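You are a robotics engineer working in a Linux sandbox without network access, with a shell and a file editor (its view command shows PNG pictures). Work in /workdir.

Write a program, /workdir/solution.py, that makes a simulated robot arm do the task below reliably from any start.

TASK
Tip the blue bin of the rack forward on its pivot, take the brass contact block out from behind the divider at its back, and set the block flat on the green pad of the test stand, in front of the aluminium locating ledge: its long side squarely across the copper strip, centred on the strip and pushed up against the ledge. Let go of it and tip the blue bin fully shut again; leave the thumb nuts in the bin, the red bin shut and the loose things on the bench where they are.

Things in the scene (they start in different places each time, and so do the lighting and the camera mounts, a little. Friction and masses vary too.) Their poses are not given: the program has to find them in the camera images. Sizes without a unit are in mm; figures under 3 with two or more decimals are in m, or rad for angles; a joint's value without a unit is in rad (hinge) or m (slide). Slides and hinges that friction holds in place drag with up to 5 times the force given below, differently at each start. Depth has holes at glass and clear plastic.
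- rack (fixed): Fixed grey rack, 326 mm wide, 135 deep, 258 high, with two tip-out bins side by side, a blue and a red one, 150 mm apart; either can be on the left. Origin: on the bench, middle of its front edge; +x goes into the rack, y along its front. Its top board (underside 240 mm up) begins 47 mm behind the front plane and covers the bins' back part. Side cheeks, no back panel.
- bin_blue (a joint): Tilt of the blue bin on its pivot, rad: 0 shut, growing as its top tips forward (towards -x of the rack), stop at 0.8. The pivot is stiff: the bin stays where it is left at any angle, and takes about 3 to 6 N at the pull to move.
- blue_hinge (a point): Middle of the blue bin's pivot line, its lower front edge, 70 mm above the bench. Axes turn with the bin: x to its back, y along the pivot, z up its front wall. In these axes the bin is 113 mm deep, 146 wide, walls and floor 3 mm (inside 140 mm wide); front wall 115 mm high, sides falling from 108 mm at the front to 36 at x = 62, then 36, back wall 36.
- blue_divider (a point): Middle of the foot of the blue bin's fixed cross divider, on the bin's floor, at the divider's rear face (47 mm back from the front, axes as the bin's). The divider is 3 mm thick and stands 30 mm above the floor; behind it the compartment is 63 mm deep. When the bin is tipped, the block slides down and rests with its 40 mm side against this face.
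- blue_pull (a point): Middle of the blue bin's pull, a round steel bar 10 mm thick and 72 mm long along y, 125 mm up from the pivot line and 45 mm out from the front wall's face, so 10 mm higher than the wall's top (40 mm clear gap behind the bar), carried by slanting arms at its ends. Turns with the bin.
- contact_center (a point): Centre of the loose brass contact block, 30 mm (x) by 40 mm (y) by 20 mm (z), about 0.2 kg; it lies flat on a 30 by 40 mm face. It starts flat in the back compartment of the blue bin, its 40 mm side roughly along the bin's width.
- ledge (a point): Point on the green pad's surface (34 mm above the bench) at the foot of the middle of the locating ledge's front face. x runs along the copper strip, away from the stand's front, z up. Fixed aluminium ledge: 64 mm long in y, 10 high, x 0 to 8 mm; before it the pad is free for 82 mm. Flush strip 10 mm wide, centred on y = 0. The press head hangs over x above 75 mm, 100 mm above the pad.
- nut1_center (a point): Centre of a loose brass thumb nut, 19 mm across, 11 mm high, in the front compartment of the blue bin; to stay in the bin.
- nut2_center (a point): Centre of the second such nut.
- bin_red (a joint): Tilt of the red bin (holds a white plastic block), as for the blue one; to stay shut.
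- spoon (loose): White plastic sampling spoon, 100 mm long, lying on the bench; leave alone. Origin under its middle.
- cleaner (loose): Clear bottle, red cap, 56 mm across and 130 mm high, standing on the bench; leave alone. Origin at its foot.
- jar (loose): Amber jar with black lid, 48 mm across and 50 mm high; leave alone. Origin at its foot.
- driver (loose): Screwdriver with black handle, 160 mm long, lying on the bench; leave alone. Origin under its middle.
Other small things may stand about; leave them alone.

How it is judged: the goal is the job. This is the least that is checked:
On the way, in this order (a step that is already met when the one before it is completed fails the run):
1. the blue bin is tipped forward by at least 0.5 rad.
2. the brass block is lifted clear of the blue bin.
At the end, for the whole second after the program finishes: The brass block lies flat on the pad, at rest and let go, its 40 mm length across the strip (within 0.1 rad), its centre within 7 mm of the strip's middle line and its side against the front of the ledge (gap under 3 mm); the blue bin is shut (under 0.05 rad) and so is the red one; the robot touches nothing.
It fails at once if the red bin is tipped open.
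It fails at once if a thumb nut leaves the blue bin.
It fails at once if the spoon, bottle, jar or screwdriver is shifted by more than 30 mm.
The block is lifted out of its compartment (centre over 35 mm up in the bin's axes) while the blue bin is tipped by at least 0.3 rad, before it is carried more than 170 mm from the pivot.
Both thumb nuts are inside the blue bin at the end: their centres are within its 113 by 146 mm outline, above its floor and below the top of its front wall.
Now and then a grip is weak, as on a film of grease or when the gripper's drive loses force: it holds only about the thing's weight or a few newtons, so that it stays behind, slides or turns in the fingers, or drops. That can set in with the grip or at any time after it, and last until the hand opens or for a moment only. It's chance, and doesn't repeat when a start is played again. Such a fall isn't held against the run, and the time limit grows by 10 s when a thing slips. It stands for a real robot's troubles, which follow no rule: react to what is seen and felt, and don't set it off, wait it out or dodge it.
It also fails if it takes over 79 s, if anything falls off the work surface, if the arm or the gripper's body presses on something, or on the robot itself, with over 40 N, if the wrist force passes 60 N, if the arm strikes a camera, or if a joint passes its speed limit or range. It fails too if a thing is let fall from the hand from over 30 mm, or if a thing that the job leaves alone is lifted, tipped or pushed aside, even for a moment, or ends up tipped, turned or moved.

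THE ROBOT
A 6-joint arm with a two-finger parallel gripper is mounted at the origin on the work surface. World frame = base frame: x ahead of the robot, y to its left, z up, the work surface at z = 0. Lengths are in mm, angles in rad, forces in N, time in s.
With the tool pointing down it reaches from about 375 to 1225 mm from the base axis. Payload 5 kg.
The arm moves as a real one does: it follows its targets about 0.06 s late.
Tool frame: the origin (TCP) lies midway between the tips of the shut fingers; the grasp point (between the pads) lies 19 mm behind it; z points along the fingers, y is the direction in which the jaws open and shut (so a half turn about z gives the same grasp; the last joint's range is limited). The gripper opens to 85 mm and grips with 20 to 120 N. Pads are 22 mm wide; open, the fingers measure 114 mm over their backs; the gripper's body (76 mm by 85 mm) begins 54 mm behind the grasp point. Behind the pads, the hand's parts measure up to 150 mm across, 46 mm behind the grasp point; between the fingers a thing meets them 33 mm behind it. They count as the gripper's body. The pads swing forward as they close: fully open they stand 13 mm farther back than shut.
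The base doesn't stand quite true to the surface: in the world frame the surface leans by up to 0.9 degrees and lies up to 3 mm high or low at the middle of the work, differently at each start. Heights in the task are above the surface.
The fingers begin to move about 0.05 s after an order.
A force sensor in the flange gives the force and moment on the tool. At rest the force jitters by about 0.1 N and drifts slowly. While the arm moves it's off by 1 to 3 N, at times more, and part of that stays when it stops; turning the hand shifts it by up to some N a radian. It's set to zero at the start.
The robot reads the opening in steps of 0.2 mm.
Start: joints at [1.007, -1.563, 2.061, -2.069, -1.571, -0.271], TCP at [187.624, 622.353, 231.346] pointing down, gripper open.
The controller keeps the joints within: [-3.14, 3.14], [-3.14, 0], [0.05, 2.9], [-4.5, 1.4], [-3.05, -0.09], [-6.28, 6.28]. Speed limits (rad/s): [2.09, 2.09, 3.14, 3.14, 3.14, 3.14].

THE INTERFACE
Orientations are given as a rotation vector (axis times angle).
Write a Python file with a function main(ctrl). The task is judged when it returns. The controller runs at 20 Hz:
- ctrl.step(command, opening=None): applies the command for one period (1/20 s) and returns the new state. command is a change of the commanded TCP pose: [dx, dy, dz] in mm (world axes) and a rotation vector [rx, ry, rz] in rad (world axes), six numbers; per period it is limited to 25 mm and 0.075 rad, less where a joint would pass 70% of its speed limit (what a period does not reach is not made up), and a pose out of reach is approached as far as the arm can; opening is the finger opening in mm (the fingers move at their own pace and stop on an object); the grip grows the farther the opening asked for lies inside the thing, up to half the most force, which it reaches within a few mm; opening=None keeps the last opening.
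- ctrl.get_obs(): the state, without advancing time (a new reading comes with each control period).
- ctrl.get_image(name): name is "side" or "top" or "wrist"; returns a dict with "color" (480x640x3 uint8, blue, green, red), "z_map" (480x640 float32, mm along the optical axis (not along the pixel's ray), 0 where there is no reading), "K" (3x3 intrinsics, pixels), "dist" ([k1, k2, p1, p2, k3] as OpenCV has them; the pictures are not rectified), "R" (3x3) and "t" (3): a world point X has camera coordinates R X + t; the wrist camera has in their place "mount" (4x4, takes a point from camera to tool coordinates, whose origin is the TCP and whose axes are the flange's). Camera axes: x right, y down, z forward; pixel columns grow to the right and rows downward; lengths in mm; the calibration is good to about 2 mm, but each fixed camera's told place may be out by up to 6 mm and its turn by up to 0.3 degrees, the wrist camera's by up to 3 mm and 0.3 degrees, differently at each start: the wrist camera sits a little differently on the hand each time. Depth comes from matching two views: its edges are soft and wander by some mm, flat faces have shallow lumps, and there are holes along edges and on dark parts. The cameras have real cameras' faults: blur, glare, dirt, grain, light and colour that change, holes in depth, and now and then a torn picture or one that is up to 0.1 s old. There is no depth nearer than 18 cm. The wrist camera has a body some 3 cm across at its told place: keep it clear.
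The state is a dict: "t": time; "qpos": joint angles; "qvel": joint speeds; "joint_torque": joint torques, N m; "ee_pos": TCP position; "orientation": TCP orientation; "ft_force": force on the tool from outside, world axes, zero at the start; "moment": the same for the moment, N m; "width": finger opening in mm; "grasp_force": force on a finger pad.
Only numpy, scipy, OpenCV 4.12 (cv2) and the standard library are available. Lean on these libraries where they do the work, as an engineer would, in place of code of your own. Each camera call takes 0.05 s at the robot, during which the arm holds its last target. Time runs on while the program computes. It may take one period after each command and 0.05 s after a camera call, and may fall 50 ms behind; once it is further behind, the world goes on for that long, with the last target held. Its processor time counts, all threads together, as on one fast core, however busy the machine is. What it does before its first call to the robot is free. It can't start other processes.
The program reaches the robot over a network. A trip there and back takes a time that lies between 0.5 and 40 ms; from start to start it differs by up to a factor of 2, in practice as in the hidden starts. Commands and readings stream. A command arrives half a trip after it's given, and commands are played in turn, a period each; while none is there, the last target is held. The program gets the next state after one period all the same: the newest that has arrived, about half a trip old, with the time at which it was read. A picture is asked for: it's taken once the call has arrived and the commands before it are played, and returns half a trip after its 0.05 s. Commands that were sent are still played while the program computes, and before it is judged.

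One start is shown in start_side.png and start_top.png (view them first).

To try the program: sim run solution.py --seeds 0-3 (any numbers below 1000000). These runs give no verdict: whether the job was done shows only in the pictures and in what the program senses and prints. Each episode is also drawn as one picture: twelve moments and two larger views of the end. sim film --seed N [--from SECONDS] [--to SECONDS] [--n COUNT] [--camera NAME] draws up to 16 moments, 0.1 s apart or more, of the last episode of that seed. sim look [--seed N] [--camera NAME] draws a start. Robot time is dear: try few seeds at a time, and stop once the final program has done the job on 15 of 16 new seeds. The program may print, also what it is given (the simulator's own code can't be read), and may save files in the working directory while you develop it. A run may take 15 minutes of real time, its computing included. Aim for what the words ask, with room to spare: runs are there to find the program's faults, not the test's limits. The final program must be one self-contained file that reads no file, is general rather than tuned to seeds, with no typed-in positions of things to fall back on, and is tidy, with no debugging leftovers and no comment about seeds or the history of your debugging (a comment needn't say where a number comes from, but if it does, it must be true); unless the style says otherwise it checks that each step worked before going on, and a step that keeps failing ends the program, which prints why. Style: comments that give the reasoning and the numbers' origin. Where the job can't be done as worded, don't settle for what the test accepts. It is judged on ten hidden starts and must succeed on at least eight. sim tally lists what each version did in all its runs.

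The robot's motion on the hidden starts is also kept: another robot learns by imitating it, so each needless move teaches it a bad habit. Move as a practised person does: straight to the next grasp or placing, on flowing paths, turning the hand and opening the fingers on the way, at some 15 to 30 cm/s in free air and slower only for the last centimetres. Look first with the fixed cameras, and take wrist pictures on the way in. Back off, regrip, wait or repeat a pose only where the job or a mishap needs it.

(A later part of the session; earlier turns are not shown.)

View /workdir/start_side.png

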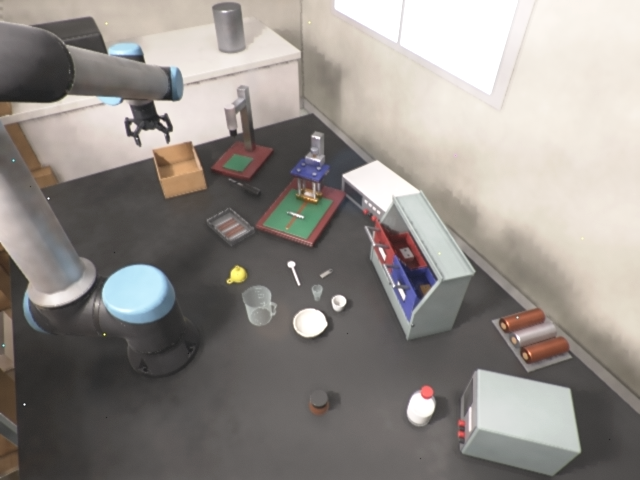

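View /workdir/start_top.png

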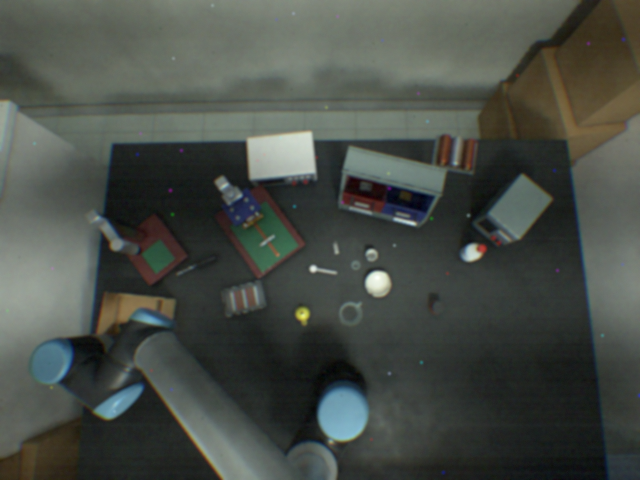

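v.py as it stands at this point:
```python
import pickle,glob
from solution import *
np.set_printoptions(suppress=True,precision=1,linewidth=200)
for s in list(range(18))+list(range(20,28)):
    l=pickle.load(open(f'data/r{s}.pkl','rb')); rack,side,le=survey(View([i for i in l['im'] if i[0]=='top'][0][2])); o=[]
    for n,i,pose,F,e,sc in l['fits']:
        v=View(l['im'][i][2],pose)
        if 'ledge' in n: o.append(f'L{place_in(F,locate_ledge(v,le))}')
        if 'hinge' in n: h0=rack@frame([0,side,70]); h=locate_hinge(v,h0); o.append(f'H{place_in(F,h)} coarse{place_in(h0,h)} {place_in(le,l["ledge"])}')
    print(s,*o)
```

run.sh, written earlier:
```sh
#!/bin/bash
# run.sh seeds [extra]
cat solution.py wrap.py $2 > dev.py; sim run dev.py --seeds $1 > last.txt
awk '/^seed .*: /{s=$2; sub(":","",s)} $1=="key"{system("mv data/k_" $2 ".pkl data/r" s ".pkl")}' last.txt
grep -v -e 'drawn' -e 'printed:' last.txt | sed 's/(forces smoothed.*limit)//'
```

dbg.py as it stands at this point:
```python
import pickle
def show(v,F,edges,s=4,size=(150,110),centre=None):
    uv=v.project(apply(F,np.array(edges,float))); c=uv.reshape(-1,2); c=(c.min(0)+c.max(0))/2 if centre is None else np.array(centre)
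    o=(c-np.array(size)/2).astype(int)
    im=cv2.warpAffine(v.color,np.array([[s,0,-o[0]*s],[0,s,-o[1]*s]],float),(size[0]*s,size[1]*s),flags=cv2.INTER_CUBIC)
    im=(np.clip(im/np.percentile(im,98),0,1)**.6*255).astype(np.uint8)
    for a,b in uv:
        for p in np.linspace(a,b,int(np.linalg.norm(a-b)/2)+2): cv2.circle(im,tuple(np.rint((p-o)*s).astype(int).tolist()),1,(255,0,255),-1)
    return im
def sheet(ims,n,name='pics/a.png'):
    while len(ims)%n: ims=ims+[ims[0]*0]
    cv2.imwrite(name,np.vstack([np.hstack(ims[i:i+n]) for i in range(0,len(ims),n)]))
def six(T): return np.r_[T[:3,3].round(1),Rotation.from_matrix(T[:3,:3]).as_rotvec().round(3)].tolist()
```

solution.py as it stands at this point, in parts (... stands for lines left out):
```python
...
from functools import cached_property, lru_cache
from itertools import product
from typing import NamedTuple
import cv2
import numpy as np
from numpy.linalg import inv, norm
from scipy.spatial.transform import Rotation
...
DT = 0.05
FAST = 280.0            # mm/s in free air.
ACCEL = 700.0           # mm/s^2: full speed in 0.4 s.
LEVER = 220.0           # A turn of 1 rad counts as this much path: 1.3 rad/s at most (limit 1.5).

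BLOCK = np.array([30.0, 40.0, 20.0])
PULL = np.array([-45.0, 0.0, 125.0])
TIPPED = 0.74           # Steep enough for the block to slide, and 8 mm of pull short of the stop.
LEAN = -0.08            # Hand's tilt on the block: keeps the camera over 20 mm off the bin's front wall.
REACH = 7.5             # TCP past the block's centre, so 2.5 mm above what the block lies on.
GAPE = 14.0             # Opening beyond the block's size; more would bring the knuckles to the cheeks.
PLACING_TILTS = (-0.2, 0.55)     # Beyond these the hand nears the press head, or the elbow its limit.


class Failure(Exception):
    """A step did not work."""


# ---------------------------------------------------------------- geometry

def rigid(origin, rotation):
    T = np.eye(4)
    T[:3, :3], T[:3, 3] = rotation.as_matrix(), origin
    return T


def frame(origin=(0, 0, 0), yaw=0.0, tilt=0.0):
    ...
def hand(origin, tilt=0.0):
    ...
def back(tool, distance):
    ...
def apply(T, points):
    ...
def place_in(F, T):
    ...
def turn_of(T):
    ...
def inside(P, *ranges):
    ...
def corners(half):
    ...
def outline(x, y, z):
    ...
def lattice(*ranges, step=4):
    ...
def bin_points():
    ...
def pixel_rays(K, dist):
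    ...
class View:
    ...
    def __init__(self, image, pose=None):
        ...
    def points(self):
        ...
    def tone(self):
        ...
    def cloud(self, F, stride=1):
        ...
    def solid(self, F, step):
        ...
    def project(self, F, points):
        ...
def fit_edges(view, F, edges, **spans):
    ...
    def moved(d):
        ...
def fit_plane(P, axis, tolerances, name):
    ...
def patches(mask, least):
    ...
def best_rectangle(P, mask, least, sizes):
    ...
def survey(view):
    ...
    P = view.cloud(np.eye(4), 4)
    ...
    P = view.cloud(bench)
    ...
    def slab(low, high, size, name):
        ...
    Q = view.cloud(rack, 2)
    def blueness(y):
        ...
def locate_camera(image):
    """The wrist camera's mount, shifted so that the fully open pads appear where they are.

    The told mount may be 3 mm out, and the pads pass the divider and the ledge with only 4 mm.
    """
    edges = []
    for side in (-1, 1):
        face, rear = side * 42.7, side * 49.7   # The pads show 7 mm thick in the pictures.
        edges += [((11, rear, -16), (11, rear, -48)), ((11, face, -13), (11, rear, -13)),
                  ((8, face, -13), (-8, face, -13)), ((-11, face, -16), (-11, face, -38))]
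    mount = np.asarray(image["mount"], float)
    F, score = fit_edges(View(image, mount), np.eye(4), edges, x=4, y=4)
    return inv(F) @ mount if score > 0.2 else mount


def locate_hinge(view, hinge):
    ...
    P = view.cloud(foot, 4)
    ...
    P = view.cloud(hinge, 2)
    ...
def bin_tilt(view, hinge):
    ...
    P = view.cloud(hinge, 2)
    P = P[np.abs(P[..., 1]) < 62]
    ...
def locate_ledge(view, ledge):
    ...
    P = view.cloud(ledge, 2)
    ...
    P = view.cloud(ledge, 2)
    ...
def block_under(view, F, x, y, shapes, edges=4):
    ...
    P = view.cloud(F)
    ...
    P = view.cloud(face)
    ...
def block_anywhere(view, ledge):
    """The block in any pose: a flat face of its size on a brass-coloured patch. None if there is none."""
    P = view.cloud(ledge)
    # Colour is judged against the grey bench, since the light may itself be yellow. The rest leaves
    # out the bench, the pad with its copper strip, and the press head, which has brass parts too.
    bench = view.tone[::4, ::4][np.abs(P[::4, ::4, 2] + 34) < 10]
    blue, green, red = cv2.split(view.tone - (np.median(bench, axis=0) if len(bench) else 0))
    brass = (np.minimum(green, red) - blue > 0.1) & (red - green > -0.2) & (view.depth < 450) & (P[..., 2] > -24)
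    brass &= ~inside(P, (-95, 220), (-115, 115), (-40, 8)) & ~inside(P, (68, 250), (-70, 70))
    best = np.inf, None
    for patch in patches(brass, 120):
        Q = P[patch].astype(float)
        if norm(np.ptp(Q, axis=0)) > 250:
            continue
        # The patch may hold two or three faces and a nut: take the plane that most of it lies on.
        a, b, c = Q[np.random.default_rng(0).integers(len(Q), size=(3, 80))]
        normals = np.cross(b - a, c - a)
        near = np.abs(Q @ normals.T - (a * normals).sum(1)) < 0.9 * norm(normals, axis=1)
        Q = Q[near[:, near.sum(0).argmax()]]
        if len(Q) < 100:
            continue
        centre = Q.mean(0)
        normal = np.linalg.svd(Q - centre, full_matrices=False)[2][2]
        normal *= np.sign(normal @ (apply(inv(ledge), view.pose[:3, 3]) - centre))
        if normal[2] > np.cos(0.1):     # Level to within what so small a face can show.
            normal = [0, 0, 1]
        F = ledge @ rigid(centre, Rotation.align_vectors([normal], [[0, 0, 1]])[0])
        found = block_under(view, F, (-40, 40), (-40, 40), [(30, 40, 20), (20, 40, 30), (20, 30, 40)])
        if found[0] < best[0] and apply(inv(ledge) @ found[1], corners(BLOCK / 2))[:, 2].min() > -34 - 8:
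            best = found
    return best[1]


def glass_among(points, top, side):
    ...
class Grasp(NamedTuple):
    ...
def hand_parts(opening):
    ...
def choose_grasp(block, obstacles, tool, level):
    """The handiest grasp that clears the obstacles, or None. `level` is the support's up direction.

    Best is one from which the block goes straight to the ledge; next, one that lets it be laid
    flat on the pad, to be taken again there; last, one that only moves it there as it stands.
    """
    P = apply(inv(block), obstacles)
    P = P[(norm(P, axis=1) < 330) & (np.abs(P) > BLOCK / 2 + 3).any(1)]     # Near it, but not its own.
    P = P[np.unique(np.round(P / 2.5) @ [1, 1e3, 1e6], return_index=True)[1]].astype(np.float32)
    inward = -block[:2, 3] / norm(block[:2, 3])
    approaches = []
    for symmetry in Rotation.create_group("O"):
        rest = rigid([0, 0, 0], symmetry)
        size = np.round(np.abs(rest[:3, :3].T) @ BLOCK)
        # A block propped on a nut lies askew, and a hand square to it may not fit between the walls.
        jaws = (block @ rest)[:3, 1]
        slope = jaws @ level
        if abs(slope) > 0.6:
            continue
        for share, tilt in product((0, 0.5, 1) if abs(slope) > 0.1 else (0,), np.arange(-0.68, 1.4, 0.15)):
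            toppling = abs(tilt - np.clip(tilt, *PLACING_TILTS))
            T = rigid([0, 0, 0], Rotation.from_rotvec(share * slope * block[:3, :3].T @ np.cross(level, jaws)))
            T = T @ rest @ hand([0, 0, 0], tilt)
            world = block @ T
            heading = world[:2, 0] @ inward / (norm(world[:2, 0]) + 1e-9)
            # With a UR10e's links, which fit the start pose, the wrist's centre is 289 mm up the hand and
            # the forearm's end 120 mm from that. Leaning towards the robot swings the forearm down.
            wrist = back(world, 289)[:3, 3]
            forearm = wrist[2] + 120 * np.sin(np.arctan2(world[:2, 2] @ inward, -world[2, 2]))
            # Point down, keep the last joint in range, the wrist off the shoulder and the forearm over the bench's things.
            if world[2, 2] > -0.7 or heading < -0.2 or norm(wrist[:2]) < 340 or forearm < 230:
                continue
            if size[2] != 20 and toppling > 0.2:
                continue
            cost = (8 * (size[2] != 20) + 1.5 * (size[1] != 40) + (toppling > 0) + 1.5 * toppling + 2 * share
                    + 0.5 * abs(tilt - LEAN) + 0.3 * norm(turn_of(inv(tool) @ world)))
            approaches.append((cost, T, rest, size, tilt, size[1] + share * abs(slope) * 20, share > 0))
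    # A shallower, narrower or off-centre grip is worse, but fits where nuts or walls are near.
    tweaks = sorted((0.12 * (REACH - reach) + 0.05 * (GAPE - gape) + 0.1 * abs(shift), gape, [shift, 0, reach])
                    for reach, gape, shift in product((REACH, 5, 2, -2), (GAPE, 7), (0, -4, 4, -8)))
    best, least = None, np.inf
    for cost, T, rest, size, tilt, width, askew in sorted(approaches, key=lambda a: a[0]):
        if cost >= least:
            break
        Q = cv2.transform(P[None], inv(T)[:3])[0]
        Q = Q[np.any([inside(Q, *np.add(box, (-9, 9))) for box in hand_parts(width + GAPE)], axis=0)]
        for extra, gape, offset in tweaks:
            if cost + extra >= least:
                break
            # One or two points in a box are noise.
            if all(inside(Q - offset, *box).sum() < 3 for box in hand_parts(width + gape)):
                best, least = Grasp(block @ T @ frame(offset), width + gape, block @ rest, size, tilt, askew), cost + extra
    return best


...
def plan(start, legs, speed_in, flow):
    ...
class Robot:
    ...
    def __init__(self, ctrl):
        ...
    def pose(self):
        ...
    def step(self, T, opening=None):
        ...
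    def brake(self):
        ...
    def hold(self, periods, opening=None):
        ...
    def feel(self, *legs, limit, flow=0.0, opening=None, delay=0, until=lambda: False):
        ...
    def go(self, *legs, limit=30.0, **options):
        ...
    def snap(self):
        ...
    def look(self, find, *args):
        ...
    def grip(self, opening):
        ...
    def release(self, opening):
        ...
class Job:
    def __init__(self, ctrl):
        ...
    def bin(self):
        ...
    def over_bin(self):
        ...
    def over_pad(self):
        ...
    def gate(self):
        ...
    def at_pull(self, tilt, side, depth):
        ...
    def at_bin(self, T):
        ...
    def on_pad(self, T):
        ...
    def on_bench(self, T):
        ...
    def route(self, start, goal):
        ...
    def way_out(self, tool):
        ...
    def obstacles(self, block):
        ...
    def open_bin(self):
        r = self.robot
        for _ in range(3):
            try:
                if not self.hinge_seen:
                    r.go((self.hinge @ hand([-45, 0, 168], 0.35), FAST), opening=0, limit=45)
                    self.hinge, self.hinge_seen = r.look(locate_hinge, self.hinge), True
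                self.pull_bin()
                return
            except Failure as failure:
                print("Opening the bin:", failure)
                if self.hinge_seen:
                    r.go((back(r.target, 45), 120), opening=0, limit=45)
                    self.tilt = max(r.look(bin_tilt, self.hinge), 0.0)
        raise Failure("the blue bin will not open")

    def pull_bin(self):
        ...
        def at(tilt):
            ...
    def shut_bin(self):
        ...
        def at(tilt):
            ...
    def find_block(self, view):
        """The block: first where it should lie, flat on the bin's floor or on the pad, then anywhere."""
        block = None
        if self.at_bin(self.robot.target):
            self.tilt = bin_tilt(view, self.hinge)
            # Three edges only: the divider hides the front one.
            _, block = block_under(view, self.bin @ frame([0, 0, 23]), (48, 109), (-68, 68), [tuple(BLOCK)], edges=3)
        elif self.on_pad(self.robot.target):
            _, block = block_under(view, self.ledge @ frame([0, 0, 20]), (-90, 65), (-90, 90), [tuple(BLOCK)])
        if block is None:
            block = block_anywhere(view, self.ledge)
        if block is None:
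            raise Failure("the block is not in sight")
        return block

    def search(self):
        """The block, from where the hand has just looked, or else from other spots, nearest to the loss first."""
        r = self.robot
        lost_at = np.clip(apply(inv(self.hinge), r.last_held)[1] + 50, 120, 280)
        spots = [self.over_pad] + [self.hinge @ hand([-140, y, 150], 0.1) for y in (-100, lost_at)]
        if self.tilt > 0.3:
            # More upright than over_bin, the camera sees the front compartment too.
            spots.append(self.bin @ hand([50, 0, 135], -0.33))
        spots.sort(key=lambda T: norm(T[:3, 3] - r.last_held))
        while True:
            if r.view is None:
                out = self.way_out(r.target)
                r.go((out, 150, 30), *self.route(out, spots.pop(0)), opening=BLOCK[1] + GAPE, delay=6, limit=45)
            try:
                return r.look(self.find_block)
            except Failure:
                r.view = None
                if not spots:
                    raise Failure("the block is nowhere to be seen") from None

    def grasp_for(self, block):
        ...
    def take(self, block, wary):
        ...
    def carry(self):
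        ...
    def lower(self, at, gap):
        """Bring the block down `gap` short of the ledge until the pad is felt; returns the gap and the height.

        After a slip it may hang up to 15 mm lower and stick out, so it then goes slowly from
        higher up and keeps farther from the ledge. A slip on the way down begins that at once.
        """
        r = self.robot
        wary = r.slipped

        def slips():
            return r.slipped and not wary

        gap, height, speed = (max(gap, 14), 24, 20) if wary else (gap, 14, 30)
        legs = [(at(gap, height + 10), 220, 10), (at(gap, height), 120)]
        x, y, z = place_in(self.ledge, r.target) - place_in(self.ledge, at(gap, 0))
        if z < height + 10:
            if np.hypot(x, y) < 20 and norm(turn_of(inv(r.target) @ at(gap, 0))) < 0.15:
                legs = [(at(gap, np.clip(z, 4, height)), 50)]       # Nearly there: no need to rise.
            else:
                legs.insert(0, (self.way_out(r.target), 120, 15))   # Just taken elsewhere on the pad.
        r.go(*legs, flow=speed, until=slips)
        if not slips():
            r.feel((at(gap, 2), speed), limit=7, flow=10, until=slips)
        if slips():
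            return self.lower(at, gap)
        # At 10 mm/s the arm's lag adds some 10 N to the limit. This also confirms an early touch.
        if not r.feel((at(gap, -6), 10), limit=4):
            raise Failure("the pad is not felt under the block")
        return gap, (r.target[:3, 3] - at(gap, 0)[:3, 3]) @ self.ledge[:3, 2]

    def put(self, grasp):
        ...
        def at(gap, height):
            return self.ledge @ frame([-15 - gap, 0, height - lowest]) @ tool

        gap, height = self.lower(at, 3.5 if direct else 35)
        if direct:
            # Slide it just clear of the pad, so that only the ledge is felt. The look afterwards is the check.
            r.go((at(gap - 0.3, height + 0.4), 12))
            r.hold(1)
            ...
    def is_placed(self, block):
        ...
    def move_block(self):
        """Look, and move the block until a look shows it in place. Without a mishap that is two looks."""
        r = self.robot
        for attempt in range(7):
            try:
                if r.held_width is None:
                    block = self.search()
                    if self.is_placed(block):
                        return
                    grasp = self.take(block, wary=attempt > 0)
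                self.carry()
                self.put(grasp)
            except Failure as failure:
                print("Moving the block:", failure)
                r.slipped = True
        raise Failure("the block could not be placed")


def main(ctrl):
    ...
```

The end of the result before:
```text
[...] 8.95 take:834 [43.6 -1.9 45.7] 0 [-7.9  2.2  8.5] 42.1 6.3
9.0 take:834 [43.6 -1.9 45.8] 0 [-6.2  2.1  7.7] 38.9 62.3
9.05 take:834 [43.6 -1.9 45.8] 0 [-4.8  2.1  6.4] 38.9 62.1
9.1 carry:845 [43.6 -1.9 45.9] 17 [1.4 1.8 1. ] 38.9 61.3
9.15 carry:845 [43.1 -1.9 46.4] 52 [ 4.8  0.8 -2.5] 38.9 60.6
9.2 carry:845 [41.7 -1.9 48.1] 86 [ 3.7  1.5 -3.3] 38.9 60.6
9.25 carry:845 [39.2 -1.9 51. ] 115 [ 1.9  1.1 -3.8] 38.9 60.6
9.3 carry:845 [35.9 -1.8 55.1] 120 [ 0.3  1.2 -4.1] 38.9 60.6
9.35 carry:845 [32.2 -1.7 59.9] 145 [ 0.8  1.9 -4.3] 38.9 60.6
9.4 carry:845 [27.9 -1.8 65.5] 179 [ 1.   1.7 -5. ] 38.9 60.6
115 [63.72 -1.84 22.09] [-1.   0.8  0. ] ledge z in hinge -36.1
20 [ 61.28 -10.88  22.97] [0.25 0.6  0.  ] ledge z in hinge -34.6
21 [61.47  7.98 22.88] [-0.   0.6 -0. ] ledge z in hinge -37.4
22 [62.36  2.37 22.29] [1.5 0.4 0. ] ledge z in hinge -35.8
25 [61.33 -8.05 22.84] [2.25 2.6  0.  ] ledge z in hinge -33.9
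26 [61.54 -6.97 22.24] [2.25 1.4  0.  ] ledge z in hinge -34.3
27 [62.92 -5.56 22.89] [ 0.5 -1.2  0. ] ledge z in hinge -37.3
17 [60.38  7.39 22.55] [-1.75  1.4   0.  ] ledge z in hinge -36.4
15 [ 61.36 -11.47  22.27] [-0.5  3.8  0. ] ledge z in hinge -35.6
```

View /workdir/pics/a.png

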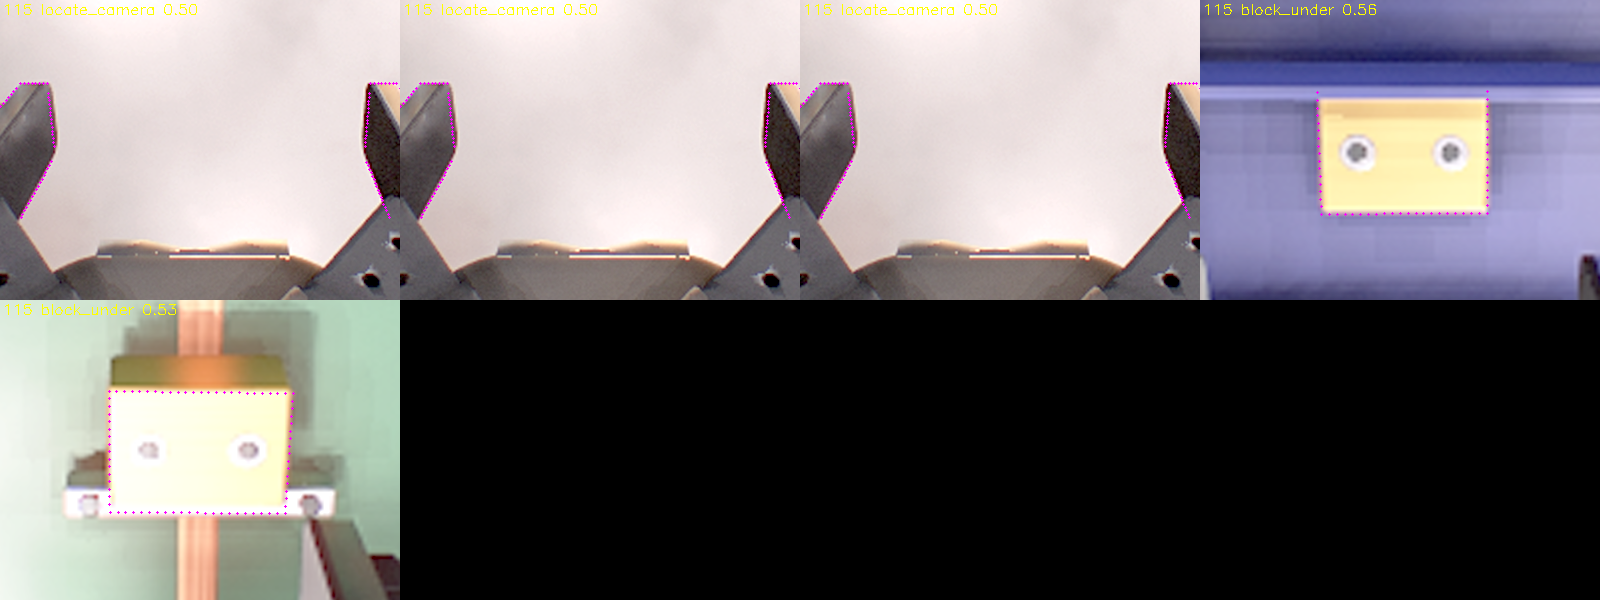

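```bash
cd /workdir; cat > v.py <<'E'
import pickle
from solution import *
np.set_printoptions(suppress=True,precision=1,linewidth=200)
edges=[]
for side in (-1, 1):
    face, rear = side * 42.7, side * 49.7
    edges += [((11, rear, -16), (11, rear, -48)), ((11, face, -13), (11, rear, -13)),((8, face, -13), (-8, face, -13)), ((-11, face, -16), (-11, face, -38))]
for s in [115]+list(range(18))+list(range(20,28)):
    l=pickle.load(open(f'data/r{s}.pkl','rb'))
    im=[i for i in l['im'] if i[0]=='wrist'][0][2]
    F,sc=fit_edges(View(im,im['mount']),np.eye(4),edges,x=4,y=4,z=5)
    f=[f for f in l['fits'] if 'ledge' in f[0]][-1]
    G,_=fit_edges(View(l['im'][f[1]][2],f[2]),f[3],f[4],x=3,y=2,z=7)
    tr=l['tr']; k=next(i for i,t in enumerate(tr) if t[1]['grasp_force']>45); z=(l['hinge']@frame(tilt=.735))[:3,2]
    print(s,'finger',F[:3,3],'| pad by edges - by depth',place_in(f[3],G),'| floor push',np.array([(tr[k+d][1]['ft_force']-tr[k-4][1]['ft_force'])@z for d in(-2,-1,1)]),'w',round(tr[k+1][1]['width'],1))
E
python3 v.py
```

```text
115 finger [ 0.8 -0.8  1.9] | pad by edges - by depth [ 0.2  0.1 -1.3] | floor push [13.4 13.6 10. ] w 38.9
0 finger [-1.8  0.4 -2.5] | pad by edges - by depth [ 0.4  0.  -1.3] | floor push [0.7 0.7 4.7] w 38.7
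1 finger [-1.8 -2.8 -1.9] | pad by edges - by depth [ 0.4 -0.1 -0.9] | floor push [0.9 5.3 4.2] w 38.7
2 finger [-2.5 -0.4  0.6] | pad by edges - by depth [ 0.6 -0.  -1.7] | floor push [1.5 1.5 3.9] w 38.7
3 finger [-0.5 -0.6 -2.8] | pad by edges - by depth [ 0.4 -0.  -0.9] | floor push [0.9 0.8 2.4] w 38.5
4 finger [-0.2 -0.8  1.6] | pad by edges - by depth [ 0.8  0.1 -1.3] | floor push [0.7 0.9 4.7] w 38.7
5 finger [ 1.8 -0.2  0.9] | pad by edges - by depth [ 1.1  0.1 -2.2] | floor push [0.8 1.  4.3] w 38.7
6 finger [-0.8  0.  -3.1] | pad by edges - by depth [ 1.3  0.2 -2.6] | floor push [-0.   0.3  2.2] w 38.5
7 finger [-0.5 -1.4 -2.2] | pad by edges - by depth [ 0.8  0.2 -3.1] | floor push [0.9 4.2 4.1] w 38.5
8 finger [-1.  -2.  -1.2] | pad by edges - by depth [ 0.8 -0.  -2.2] | floor push [0.2 0.1 3.9] w 38.7
9 finger [-0.5  0.4 -1.2] | pad by edges - by depth [-0.2 -0.  -1.3] | floor push [0.4 0.8 2.5] w 38.7
10 finger [-2.2 -2.6 -0.3] | pad by edges - by depth [ 0.8  0.1 -2.2] | floor push [1.3 1.3 4.1] w 38.7
11 finger [-2.8  0.  -0.6] | pad by edges - by depth [ 0.4  0.2 -1.3] | floor push [0.5 0.8 4.6] w 38.7
12 finger [ 0.5 -0.8 -3.1] | pad by edges - by depth [ 0.9  0.1 -2.2] | floor push [0.2 0.4 4.9] w 38.5
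13 finger [-0.2  0.8  0. ] | pad by edges - by depth [ 1.9 -0.5 -3.5] | floor push [0.5 0.7 3.8] w 38.5
14 finger [-2.   0.  -1.9] | pad by edges - by depth [ 0.8  0.  -1.3] | floor push [0.1 0.5 4. ] w 38.7
15 finger [-0.2 -3.4 -3.1] | pad by edges - by depth [ 0.4  0.  -1.8] | floor push [0.1 0.2 3.9] w 38.7
16 finger [-2.  -1.4 -2.8] | pad by edges - by depth [ 0.9  0.2 -3.1] | floor push [0.9 1.1 3.2] w 38.5
17 finger [ 1.5 -1.4 -3.1] | pad by edges - by depth [ 0.9  0.  -2.6] | floor push [1.5 1.7 3.7] w 38.5
20 finger [-0.2 -0.6 -2.8] | pad by edges - by depth [ 0.4 -0.  -0.9] | floor push [0.3 0.7 3.5] w 38.7
21 finger [ 0.5 -0.6 -2.2] | pad by edges - by depth [ 0.9  0.5 -3.5] | floor push [1.4 1.7 5.2] w 38.7
22 finger [-1.5 -0.4 -0.6] | pad by edges - by depth [ 0.6  0.  -1.3] | floor push [0.7 0.8 4.1] w 38.7
23 finger [-1.  -0.4 -4.4] | pad by edges - by depth [ 1.3 -0.1 -2.2] | floor push [0.7 0.8 2. ] w 38.5
24 finger [ 1.8 -3.  -0.3] | pad by edges - by depth [ 2.1 -0.5 -3.1] | floor push [0.1 0.3 3.5] w 38.7
25 finger [-2.  -2.4 -1.9] | pad by edges - by depth [ 1.5 -0.  -2.6] | floor push [-0.2  0.2  1.4] w 38.5
26 finger [-2.5 -1.4 -2.2] | pad by edges - by depth [ 0.2 -0.  -1.3] | floor push [-0.4 -0.   3.2] w 38.7
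27 finger [-0.5  1.2  0. ] | pad by edges - by depth [ 0.2 -0.1 -0.9] | floor push [0.8 0.9 2.5] w 38.7
```

```bash
cd /workdir; python3 - <<'E'
s=open('solution.py').read()
def rep(a,b):
    global s
    assert s.count(a)==1,(s.count(a),a)
    s=s.replace(a,b)
rep('''        face, rear = side * 42.7, side * 49.7   # The pads show 7 mm thick in the pictures.
        edges += [((11, rear, -16), (11, rear, -48)), ((11, face, -13), (11, rear, -13)),
                  ((8, face, -13), (-8, face, -13)), ((-11, face, -16), (-11, face, -38))]
''','''        # In the pictures the pads are 7 mm thick, and on average end 14.4 mm behind the TCP.
        face, rear, tip = side * 42.7, side * 49.7, -14.4
        edges += [((11, rear, tip - 3), (11, rear, tip - 35)), ((11, face, tip), (11, rear, tip)),
                  ((8, face, tip), (-8, face, tip)), ((-11, face, tip - 3), (-11, face, tip - 25))]
''')
rep("edges, x=4, y=4)","edges, x=4, y=4, z=3)")
rep("REACH = 7.5             # TCP past the block's centre, so 2.5 mm above","REACH = 6.5             # TCP past the block's centre, so 3.5 mm above")
rep("product((REACH, 5, 2, -2)","product((REACH, 4, 1, -2)")
a=s.index("        if not slips():\n            r.feel((at(gap, 2)"); b=s.index("        return gap, (r.target")
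s=s[:a]+'''        # One move, so that the force's zero is taken in free air. At 10 mm/s the arm's lag adds some
        # 10 N to the limit.
        touched = not slips() and r.feel((at(gap, 3.5), speed, 0.5), (at(gap, -6), 10), limit=5, until=slips)
        if not touched and slips():
            return self.lower(at, gap)
        if touched and place_in(self.ledge, r.target)[2] > place_in(self.ledge, at(gap, 3))[2]:
            # An early touch may be the sensor's error: let the load ease, then feel again.
            r.hold(3)
            touched = r.feel((at(gap, -6), 10), limit=4)
        if not touched:
            raise Failure("the pad is not felt under the block")
'''+s[b:]
rep("np.clip(z, 4, height)), 50)]       # Nearly there: no need to rise.","np.clip(z + 2, 5, height)), 50)]   # Nearly there: just keep it off the pad.")
rep('''            r.go((at(gap - 0.3, height + 0.4), 12))
''','''            r.go((at(gap - 0.3, height + 0.4), 12), limit=55)
''')
open('solution.py','w').write(s)
E
sed -n '/def lower/,/def put/p' solution.py
cat > hook2.py <<'E'
ST={}
def HOOK(s,w,op):
    key=int(abs([i for i in LOG['im'] if i[0]=='top'][0][2]['t'][0])*1e4)
    d=0.9+(key%89)/89*3.0
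    t=LOG['tr'][-1][1]['t'] if LOG['tr'] else 0
    if 't0' not in ST and w.startswith('carry'): ST['t0']=t
    if 't0' in ST and t>ST['t0']+d and w[:5] in('carry','lower'):
        ST['n']=ST.get('n',0)+1
        if ST['n']==1: print('EMULATED SLIDE',round(t,2),w); return 40.5
        if ST['n']==2: return 8
    return op
E
./run.sh 115; ./run.sh 30-34 hook2.py;  ./run.sh 23-24 hook.py
```

```text
    def lower(self, at, gap):
        """Bring the block down `gap` short of the ledge until the pad is felt; returns the gap and the height.

        After a slip it may hang up to 15 mm lower and stick out, so it then goes slowly from
        higher up and keeps farther from the ledge. A slip on the way down begins that at once.
        """
        r = self.robot
        wary = r.slipped

        def slips():
            return r.slipped and not wary

        gap, height, speed = (max(gap, 14), 24, 20) if wary else (gap, 14, 30)
        legs = [(at(gap, height + 10), 220, 10), (at(gap, height), 120)]
        x, y, z = place_in(self.ledge, r.target) - place_in(self.ledge, at(gap, 0))
        if z < height + 10:
            if np.hypot(x, y) < 20 and norm(turn_of(inv(r.target) @ at(gap, 0))) < 0.15:
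                legs = [(at(gap, np.clip(z + 2, 5, height)), 50)]   # Nearly there: just keep it off the pad.
            else:
                legs.insert(0, (self.way_out(r.target), 120, 15))   # Just taken elsewhere on the pad.
        r.go(*legs, flow=speed, until=slips)
        # One move, so that the force's zero is taken in free air. At 10 mm/s the arm's lag adds some
        # 10 N to the limit.
        touched = not slips() and r.feel((at(gap, 3.5), speed, 0.5), (at(gap, -6), 10), limit=5, until=slips)
        if not touched and slips():
            return self.lower(at, gap)
        if touched and place_in(self.ledge, r.target)[2] > place_in(self.ledge, at(gap, 3))[2]:
            # An early touch may be the sensor's error: let the load ease, then feel again.
            r.hold(3)
            touched = r.feel((at(gap, -6), 10), limit=4)
        if not touched:
            raise Failure("the pad is not felt under the block")
        return gap, (r.target[:3, 3] - at(gap, 0)[:3, 3]) @ self.ledge[:3, 2]

    def put(self, grasp):
seed 115: ran (21.93 s)
  peaks : {'wrist_N': 13.53, 'joint_speed': 0.39}
    Block on the pad: gap -1.0 mm, -0.4 mm off the strip, turned 0.010 rad.
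    Done: the block is against the ledge and the blue bin is shut.
    key 442450 q2max 2.67
1 run
seed 30: ran (22.98 s, 0.05 s of it while the program computed)
  peaks : {'wrist_N': 34.48, 'joint_speed': 0.42}
    EMULATED SLIDE 10.2 carry:846
    Block on the pad: gap -1.4 mm, -0.4 mm off the strip, turned 0.003 rad.
    Done: the block is against the ledge and the blue bin is shut.
    key 413956 q2max 2.74
seed 31: ran (24.93 s)
  peaks : {'wrist_N': 17.81, 'joint_speed': 0.38}
    EMULATED SLIDE 10.55 carry:846
    Block on the pad: gap 0.5 mm, 0.4 mm off the strip, turned 0.003 rad.
    Done: the block is against the ledge and the blue bin is shut.
    key 54569 q2max 2.64
seed 32: ran (22.79 s, 0.05 s of it while the program computed)
  peaks : {'wrist_N': 20.02, 'joint_speed': 0.39}
    EMULATED SLIDE 10.03 carry:846
    Block on the pad: gap -1.3 mm, -0.6 mm off the strip, turned 0.014 rad.
    Done: the block is against the ledge and the blue bin is shut.
    key 476967 q2max 2.73
seed 33: ran (24.08 s, 0.05 s of it while the program computed)
  peaks : {'wrist_N': 18.78, 'joint_speed': 0.41}
    EMULATED SLIDE 11.35 carry:846
    Block on the pad: gap 0.7 mm, 0.3 mm off the strip, turned 0.005 rad.
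    Done: the block is against the ledge and the blue bin is shut.
    key 338599 q2max 2.71
seed 34: ran (22.83 s, 0.05 s of it while the program computed)
  peaks : {'wrist_N': 21.91, 'joint_speed': 0.42}
    EMULATED SLIDE 10.15 carry:846
    Block on the pad: gap -0.8 mm, -0.1 mm off the strip, turned 0.008 rad.
    Done: the block is against the ledge and the blue bin is shut.
    key 163159 q2max 2.75
5 run
seed 23: ran (30.37 s, 0.21 s of it while the program computed)
  peaks : {'wrist_N': 19.95, 'joint_speed': 0.4}
     t 7.2 block bin [62.  1. 13.] ledge [ -93. -296.   84.] up [ 0.68 -0.01  0.74]
       grasp [30. 40. 20.] -0.08 54.0 [ 0.   0.  -6.5] w 38.7
    EMULATED DROP 8.8 0.3752577319587629
    Moving the block: the block has dropped from the fingers
     t 10.2 block bin [18.  4. 18.] ledge [-116. -268.   58.] up [ 0.68 -0.24  0.69]
       grasp [30. 40. 20.] -0.38 60.40835929518331 [-1.5  1.1 -3.5] w 40.5
     t 18.7 block bin [-127.  240.   79.] ledge [-50.  -0.  10.] up [ 0.   -0.01  1.  ]
       grasp [30. 40. 20.] -0.08 54.0 [-0.5  0.  -6.5] w 38.7
    Block on the pad: gap -1.1 mm, -0.3 mm off the strip, turned 0.001 rad.
    Done: the block is against the ledge and the blue bin is shut.
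    key 188379 q2max 2.73
seed 24: stopped at 60.41 s: the program stopped with an error, or used up its computing time (60.41 s, 0.16 s of it while the program computed)
  peaks : {'wrist_N': 9.93, 'joint_speed': 0.43}
    Traceback (most recent call last):
      File "/workdir/dev.py", line 981, in main
        pickle.dump(LOG,open(f'data/k_{key}.pkl','wb'))
        ~~~~~~~~~~~^^^^^^^^^^^^^^^^^^^^^^^^^^^^^^^^^^^^
    OSError: [Errno 27] File too large
     t 7.7 block bin [61.  8. 13.] ledge [-242. -489.   91.] up [0.67 0.01 0.74]
       grasp [30. 40. 20.] -0.08 54.0 [ 0.   0.  -6.5] w 38.5
    EMULATED DROP 11.6 2.618556701030928
    Moving the block: the block has dropped from the fingers
    Moving the block: the block is nowhere to be seen
    Moving the block: the block is nowhere to be seen
    Moving the block: the block is nowhere to be seen
    Moving the block: the block is nowhere to be seen
    Moving the block: the block is nowhere to be seen
    Moving the block: the block is nowhere to be seen
    Stopped: the block could not be placed
    key 446851 q2max 2.62
2 run
```

```bash
cd /workdir; rm -f data/k_*.pkl; sim film --seed 24 --from 11.4 --to 16.5 --n 12 --camera wrist; python3 - <<'E'
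import pickle,numpy as np
l=pickle.load(open('data/r30.pkl','rb')); F=np.array([o['ft_force'] for w,o,c,op in l['tr']])
k=np.linalg.norm(F[3:]-F[:-3],axis=1).argmax()+3; t=l['tr'][k][1]['t']; print(t)
import subprocess; print(subprocess.run(['python3','tr.py','30',str(t-.5),str(t+.7)],capture_output=True,text=True).stdout)
E
ls pics/part*24*
```

```text
picture: /workdir/pics/part_4_24.png
13.0583
12.56 lower:872 [-147.   267.3  -16.8] 20 [0. 0. 0.] 38.2 65.3
12.61 lower:872 [-147.   267.3  -17.8] 20 [-0.1  0.2 -0.1] 38.2 65.3
12.66 lower:872 [-147.   267.3  -18.8] 20 [-0.1  0.1  0.4] 38.2 65.3
12.71 lower:872 [-147.   267.3  -19.8] 20 [-0.2 -0.2  0.5] 38.2 65.3
12.76 lower:872 [-147.   267.3  -20.7] 20 [ 0.2 -0.5  0.1] 38.2 65.3
12.81 lower:872 [-147.   267.3  -21.7] 20 [ 0.2 -0.2 -0.2] 38.2 65.3
12.86 lower:872 [-147.   267.3  -22.7] 20 [0.2 0.  0.5] 38.2 65.3
12.91 lower:872 [-147.   267.3  -23.7] 20 [0.1 0.  0.7] 38.2 65.3
12.96 lower:872 [-147.   267.3  -24.7] 20 [-0. -0. -0.] 38.2 65.3
13.01 lower:872 [-147.   267.3  -25.6] 20 [ 0.6 -0.   0.1] 38.2 65.3
13.06 lower:872 [-146.4  267.5  -26.1] 20 [-7.5 -1.8 35.8] 38.2 69.3
13.11 lower:872 [-145.6  267.7  -26.1] 32 [-6.  -1.  32.5] 38.2 68.9
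13.16 lower:877 [-145.7  267.7  -25.8] 0 [0.3 0.3 2.5] 38.2 65.6
13.21 lower:877 [-146.   267.6  -25.8] 0 [ 0.8 -0.1  4.3] 38.2 65.8
13.26 lower:877 [-146.1  267.6  -25.8] 0 [0.7 0.1 5.1] 38.2 65.9
13.31 lower:878 [-146.   267.6  -25.8] 5 [-0.6 -0.2  8.2] 38.2 66.3
13.36 lower:878 [-146.   267.6  -25.9] 5 [-3.8 -1.3 17.1] 38.2 67.2
13.41 lower:878 [-145.8  267.7  -25.9] 16 [-3.2 -1.  14.9] 38.2 67.0
13.46 put:900 [-145.8  267.7  -25.8] 4 [ 0.6 -0.2  1.2] 38.2 65.4
13.51 put:900 [-146.1  267.6  -25.8] 7 [ 0.3 -0.4  0.4] 38.2 65.4
13.56 put:900 [-146.4  267.6  -25.7] 4 [ 0.6 -0.5 -0.1] 38.2 65.3
13.61 put:901 [-146.7  267.6  -25.7] 0 [ 0.6 -0.4 -0. ] 38.2 65.3
13.66 put:902 [-146.7  267.6  -25.6] 5 [ 0.4 -0.  -0.1] 38.2 65.3
13.71 put:902 [-146.6  267.7  -25.7] 5 [ 0.3 -0.  -0.3] 38.2 65.3

pics/part_4_24.png
```

View /workdir/pics/part_4_24.png

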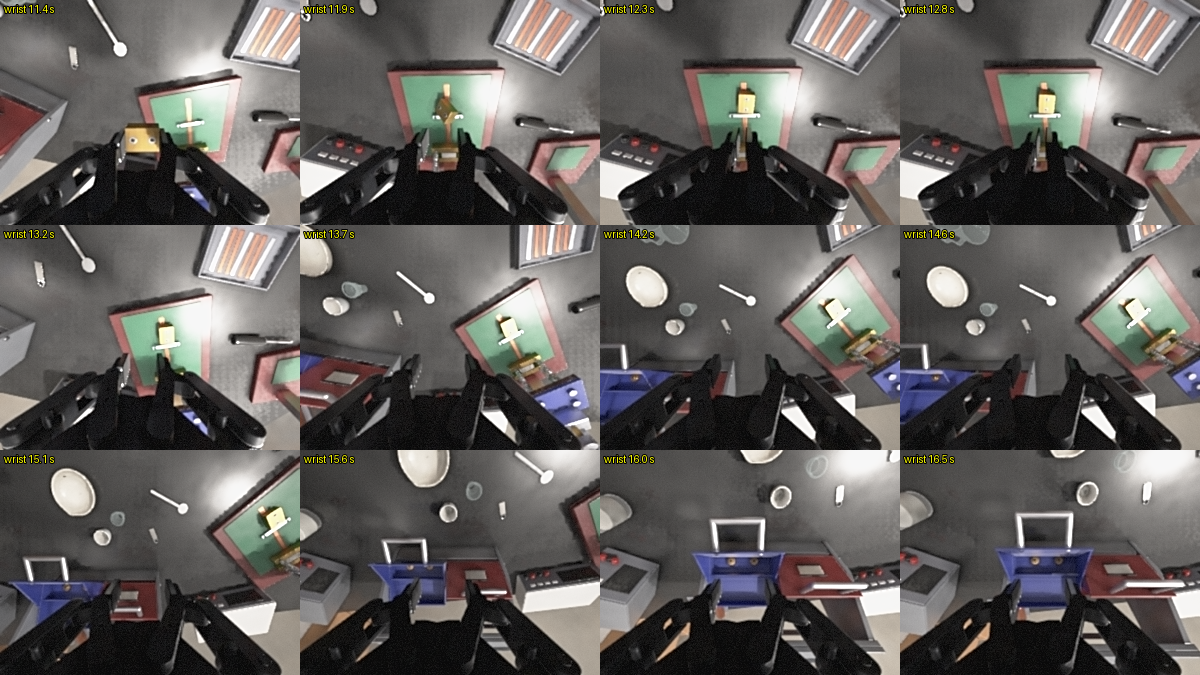

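```bash
cd /workdir; sed -i "s/        pickle.dump(LOG/        LOG['im']=LOG['im'][:18]\n        pickle.dump(LOG/" wrap.py
cat hook.py > hook3.py; cat >> hook3.py <<'E'
_search=Job.search
def search(s):
    try: return _search(s)
    except Failure: raise RuntimeError('dev stop')
Job.search=search
E
./run.sh 24 hook3.py | tail -5; cat > v.py <<'E'
import pickle
from solution import *
import solution
np.set_printoptions(suppress=True,precision=1,linewidth=200)
l=pickle.load(open('data/r24.pkl','rb')); A=[]
print([(i[0],i[1],round(i[3]['t'],1)) for i in l['im']])
for n,w,im,o in [i for i in l['im'] if i[1].startswith('search')][0:6:3]:
    v=View(im,rigid(o['ee_pos'],Rotation.from_rotvec(o['orientation']))@l['mount'])
    le=l['ledge']
    try: le2=locate_ledge(v,le); print('ledge',place_in(le,le2))
    except Failure as e: print(e); le2=le
    for F in (le,le2):
        P=v.cloud(F@frame([0,0,20])); print(best_rectangle(P,inside(P,(-90,65),(-90,90),(-3,3)),150,[tuple(BLOCK)])[0], block_under(v,F@frame([0,0,20]),(-90,65),(-90,90),[tuple(BLOCK)])[0])
    P=v.cloud(le2); c=cv2.applyColorMap(np.clip(np.nan_to_num(P[...,2])*6+20,0,255).astype(np.uint8),cv2.COLORMAP_TURBO)
    A.append(np.hstack([v.color,c]))
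cv2.imwrite('pics/a.png',np.vstack(A))
E
python3 v.py
```

View /workdir/pics/a.png

```text
       grasp [30. 40. 20.] -0.08 54.0 [ 0.   0.  -6.5] w 38.5
    EMULATED DROP 11.6 2.618556701030928
    Moving the block: the block has dropped from the fingers
    key 446851 q2max 2.62
1 run
[('top', '__init__:619', 0.1), ('side', '__init__:626', 0.1), ('wrist', '__init__:633', 0.2), ('wrist', '__init__:633', 0.2), ('wrist', '__init__:633', 0.3), ('wrist', 'open_bin:710', 4.4), ('wrist', 'pull_bin:736', 7.7), ('wrist', 'search:796', 12.6), ('wrist', 'search:796', 12.6), ('wrist', 'search:796', 12.7), ('wrist', 'search:796', 14.4), ('wrist', 'search:796', 14.4), ('wrist', 'search:796', 14.5), ('wrist', 'search:796', 16.4), ('wrist', 'search:796', 16.4), ('wrist', 'search:796', 16.5), ('wrist', 'search:796', 18.0), ('wrist', 'search:796', 18.0)]
ledge [ -0.9 -10.5   3.9]
inf inf
1.4071044921875 1.4071044921875
ledge [ -2.5 -10.5   3.6]
inf inf
1.9905662536621094 1.9905662536621094
```

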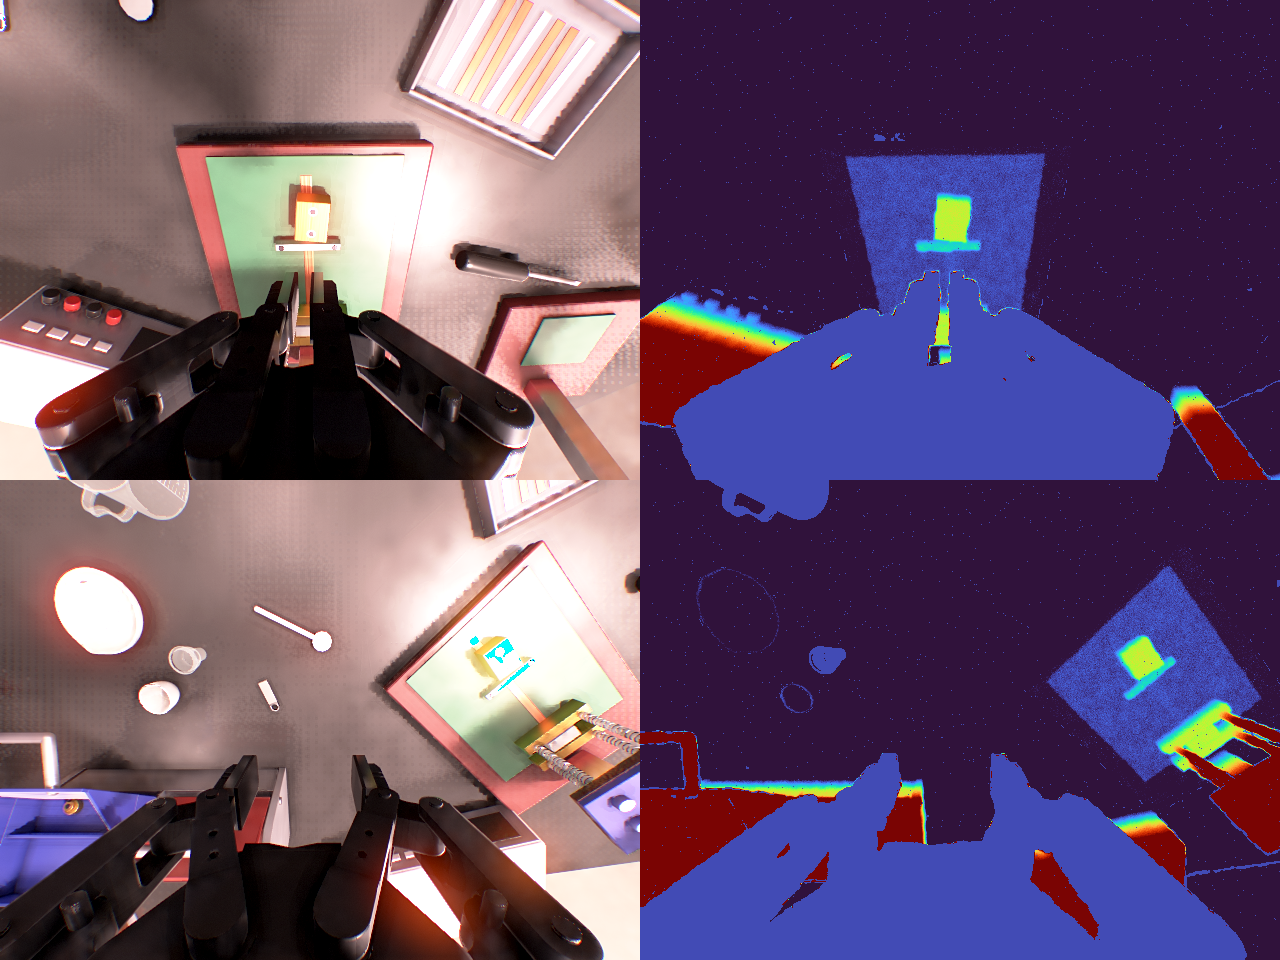

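```bash
cd /workdir; python3 - <<'E'
s=open('solution.py').read()
def rep(a,b):
    global s
    assert s.count(a)==1,(s.count(a),a)
    s=s.replace(a,b)
rep('''    brass = (np.minimum(green, red) - blue > 0.1) & (red - green > -0.2) & (view.depth < 450) & (P[..., 2] > -24)
''','''    brass = (np.minimum(green, red) - blue > 0.1) & (red - green > -0.2)
    # Glare leaves no colour to judge. That is allowed only low down: the red bin holds a white block.
    brass |= (view.color[..., 1:].min(2) > 240) & (P[..., 2] < 35)
    brass &= (view.depth < 450) & (P[..., 2] > -24)
''')
rep('''        elif self.on_pad(self.robot.target):
''','''        elif self.on_pad(self.robot.target):
            if not self.ledge_seen:
                self.ledge, self.ledge_seen = locate_ledge(view, self.ledge), True
''')
rep('''    """A step did not work."""
''','''    """A step did not work."""


class Lost(Failure):
    """The block is not seen from any of the spots; looking again would show nothing new."""
''')
rep('raise Failure("the block is nowhere to be seen")','raise Lost("the block is nowhere to be seen")')
rep('''            except Failure as failure:
                print("Moving the block:", failure)
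''','''            except Lost:
                raise
            except Failure as failure:
                print("Moving the block:", failure)
''')
open('solution.py','w').write(s)
E
cat > v.py <<'E'
import pickle,glob,time
from solution import *
np.set_printoptions(suppress=True,precision=0,linewidth=200)
for s in list(range(18))+list(range(20,28))+list(range(30,35)):
    l=pickle.load(open(f'data/r{s}.pkl','rb')); out=[]; tm=0
    for n,w,im,o in l['im']:
        if n!='wrist' or w.startswith('__') or (s==24 and 0): continue
        v=View(im,rigid(o['ee_pos'],Rotation.from_rotvec(o['orientation']))@l['mount'])
        t=time.time(); b=block_anywhere(v,l['ledge']); tm=max(tm,time.time()-t)
        out.append(w[:4]+('-' if b is None else str(place_in(l['ledge'],b).round().astype(int).tolist()).replace(' ','')))
    print(s,round(tm,2),*out)
E
python3 v.py; ./run.sh 24 hook.py
```

```text
0 0.13 open- pull[-131,-312,85] sear[-131,-313,85] carr- put:[-14,0,10] shut[-16,0,8]
1 0.08 open- pull[-249,-356,85] sear[-271,-322,56] carr- put:[-53,0,10] put:[-15,0,10] shut-
2 0.09 open[-319,-192,-14] pull[-274,-399,86] sear- sear- sear- sear[-287,-364,61] carr- put:[-49,0,10] put:[-14,0,10] shut-
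3 0.07 open- pull[-308,-387,85] sear- sear- sear- sear[-343,-361,64] carr- put:[-50,-1,10] put:[-14,0,10] shut-
4 0.12 open[-301,-223,-16] pull[-289,-383,85] sear[-251,-82,-25] take[-251,-82,-25] carr- put:[-15,0,10] shut[-609,-403,3]
5 0.07 open- pull[-76,-343,86] sear[-68,-165,-19] take[-68,-165,-19] carr- put:[-51,0,15] sear[-51,-3,15] put:[-52,0,10] put:[-16,0,10] shut[-15,0,9]
6 0.13 open[-274,-299,-16] pull[-127,-356,85] sear- sear- sear- sear[-360,-97,-19] take[-360,-97,-20] carr- put:[-56,0,10] put:[-14,0,10] shut[-16,0,8]
7 0.11 open- pull[-139,-431,86] sear[-15,-46,15] sear[-15,-46,15] sear[-15,-46,15] sear[-15,-46,15] take[-15,-46,15] carr- put:[-51,-1,15] put:[-56,-1,10] put:[-14,0,10] shut-
8 0.09 open- pull[-55,-298,87] carr- sear[-14,-7,20] put:[-55,1,10] put:[-14,0,10] shut[-14,0,10]
9 0.09 open- pull[-95,-355,87] carr- sear[-18,-1,10] put:[-14,0,10] shut[-16,2,9]
10 0.1 open- pull[-298,-374,85] sear[-298,-375,85] carr- put:[-15,0,10] shut-
11 0.12 open[-325,-320,-20] pull[-71,-370,88] sear[-91,-337,63] carr- put:[-49,0,10] put:[-15,1,10] shut[-15,1,10]
12 0.07 open- pull[-279,-367,84] sear- sear- sear- sear[-297,-340,56] carr- put:[-51,0,10] put:[-14,0,10] shut-
13 0.08 open[-291,-245,-16] pull[-204,-364,86] sear- sear[-286,-246,-15] sear[-304,-238,-15] sear[-309,-127,-25] take[-310,-127,-25] carr- put:[-50,0,10] put:[-13,0,10] shut-
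14 0.1 open- pull[-209,-354,85] sear[-127,-163,-20] take[-126,-164,-18] carr- put:[-52,-1,10] put:[-14,-1,10] shut-
15 0.1 open- pull[-52,-316,86] sear[-29,-17,10] carr- put:[-14,0,10] shut[-14,-1,8]
16 0.09 open- pull[-245,-366,86] carr- sear[-17,-8,15] put:[-14,0,10] shut-
17 0.08 open- pull[-153,-338,86] carr- put:[-14,0,10] shut[-15,0,10]
20 0.08 open- pull[-75,-336,85] carr- sear[-24,-16,10] put:[-50,0,10] put:[-15,0,10] shut[-15,0,8]
21 0.12 open- pull[-140,-347,87] carr- sear[-20,-1,15] put:[-15,0,10] shut[-15,2,10]
22 0.09 open- pull[-230,-345,85] carr[-31,-4,19] sear[-24,0,10] put:[-14,0,10] shut-
23 0.11 open[-373,-264,-17] pull[-100,-298,88] sear[-123,-270,62] carr- put:[-50,0,10] put:[-14,0,10] shut[-15,0,9]
24 0.16 open[-369,-317,-12] pull- sear[-27,-7,14] sear[-27,-7,14] sear[-27,-6,14] sear[-27,-7,13] sear[-321,-346,-7] sear[-27,-7,13] sear[-363,-323,-8] sear[-282,-291,-8] sear[-363,-324,-7] sear- sear[-552,-580,12]
25 0.1 open- pull[-314,-414,84] sear[-166,-104,-24] take[-166,-105,-24] carr- put:[-14,-1,10] shut-
26 0.11 open- pull[-77,-391,85] sear[-83,-168,-20] take[-82,-167,-20] carr- put:[-46,-1,10] put:[-16,0,10] shut[-14,-1,8]
27 0.12 open- pull[-308,-407,87] sear[-105,-118,-15] take[-104,-118,-14] carr- put:[-57,-1,10] put:[-14,0,10] shut-
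30 0.1 open- pull[-115,-310,85] carr- put:[-14,0,10] shut[-15,2,8]
31 0.08 open- pull[-264,-518,87] carr- put:[-15,0,10] shut-
32 0.08 open- pull[-62,-340,86] carr- put:[-14,-1,10] shut[-14,-1,9]
33 0.07 open- pull[-248,-466,86] carr- put:[-16,0,10] shut-
34 0.08 open- pull[-114,-295,86] carr- put:[-14,0,10] shut[-15,2,10]
seed 24: ran (28.22 s, 0.29 s of it while the program computed)
  peaks : {'wrist_N': 11.21, 'joint_speed': 0.43}
     t 7.8 block bin [61.  8. 12.] ledge [-242. -489.   91.] up [0.67 0.01 0.74]
       grasp [30. 40. 20.] -0.08 54.0 [ 0.   0.  -6.5] w 38.5
    EMULATED DROP 11.72 2.618556701030928
    Moving the block: the block has dropped from the fingers
    Block on the pad: gap 10.1 mm, 7.2 mm off the strip, turned 1.523 rad.
     t 12.7 block bin [-145.  497.   99.] ledge [-25.   7.  10.] up [-0.   -0.01  1.  ]
       grasp [30. 40. 20.] -0.08 54.0 [0.2 0.  2. ] w 37.8
    Block on the pad: gap -1.2 mm, -0.3 mm off the strip, turned 0.003 rad.
    Done: the block is against the ledge and the blue bin is shut.
    key 446851 q2max 2.71
1 run
```

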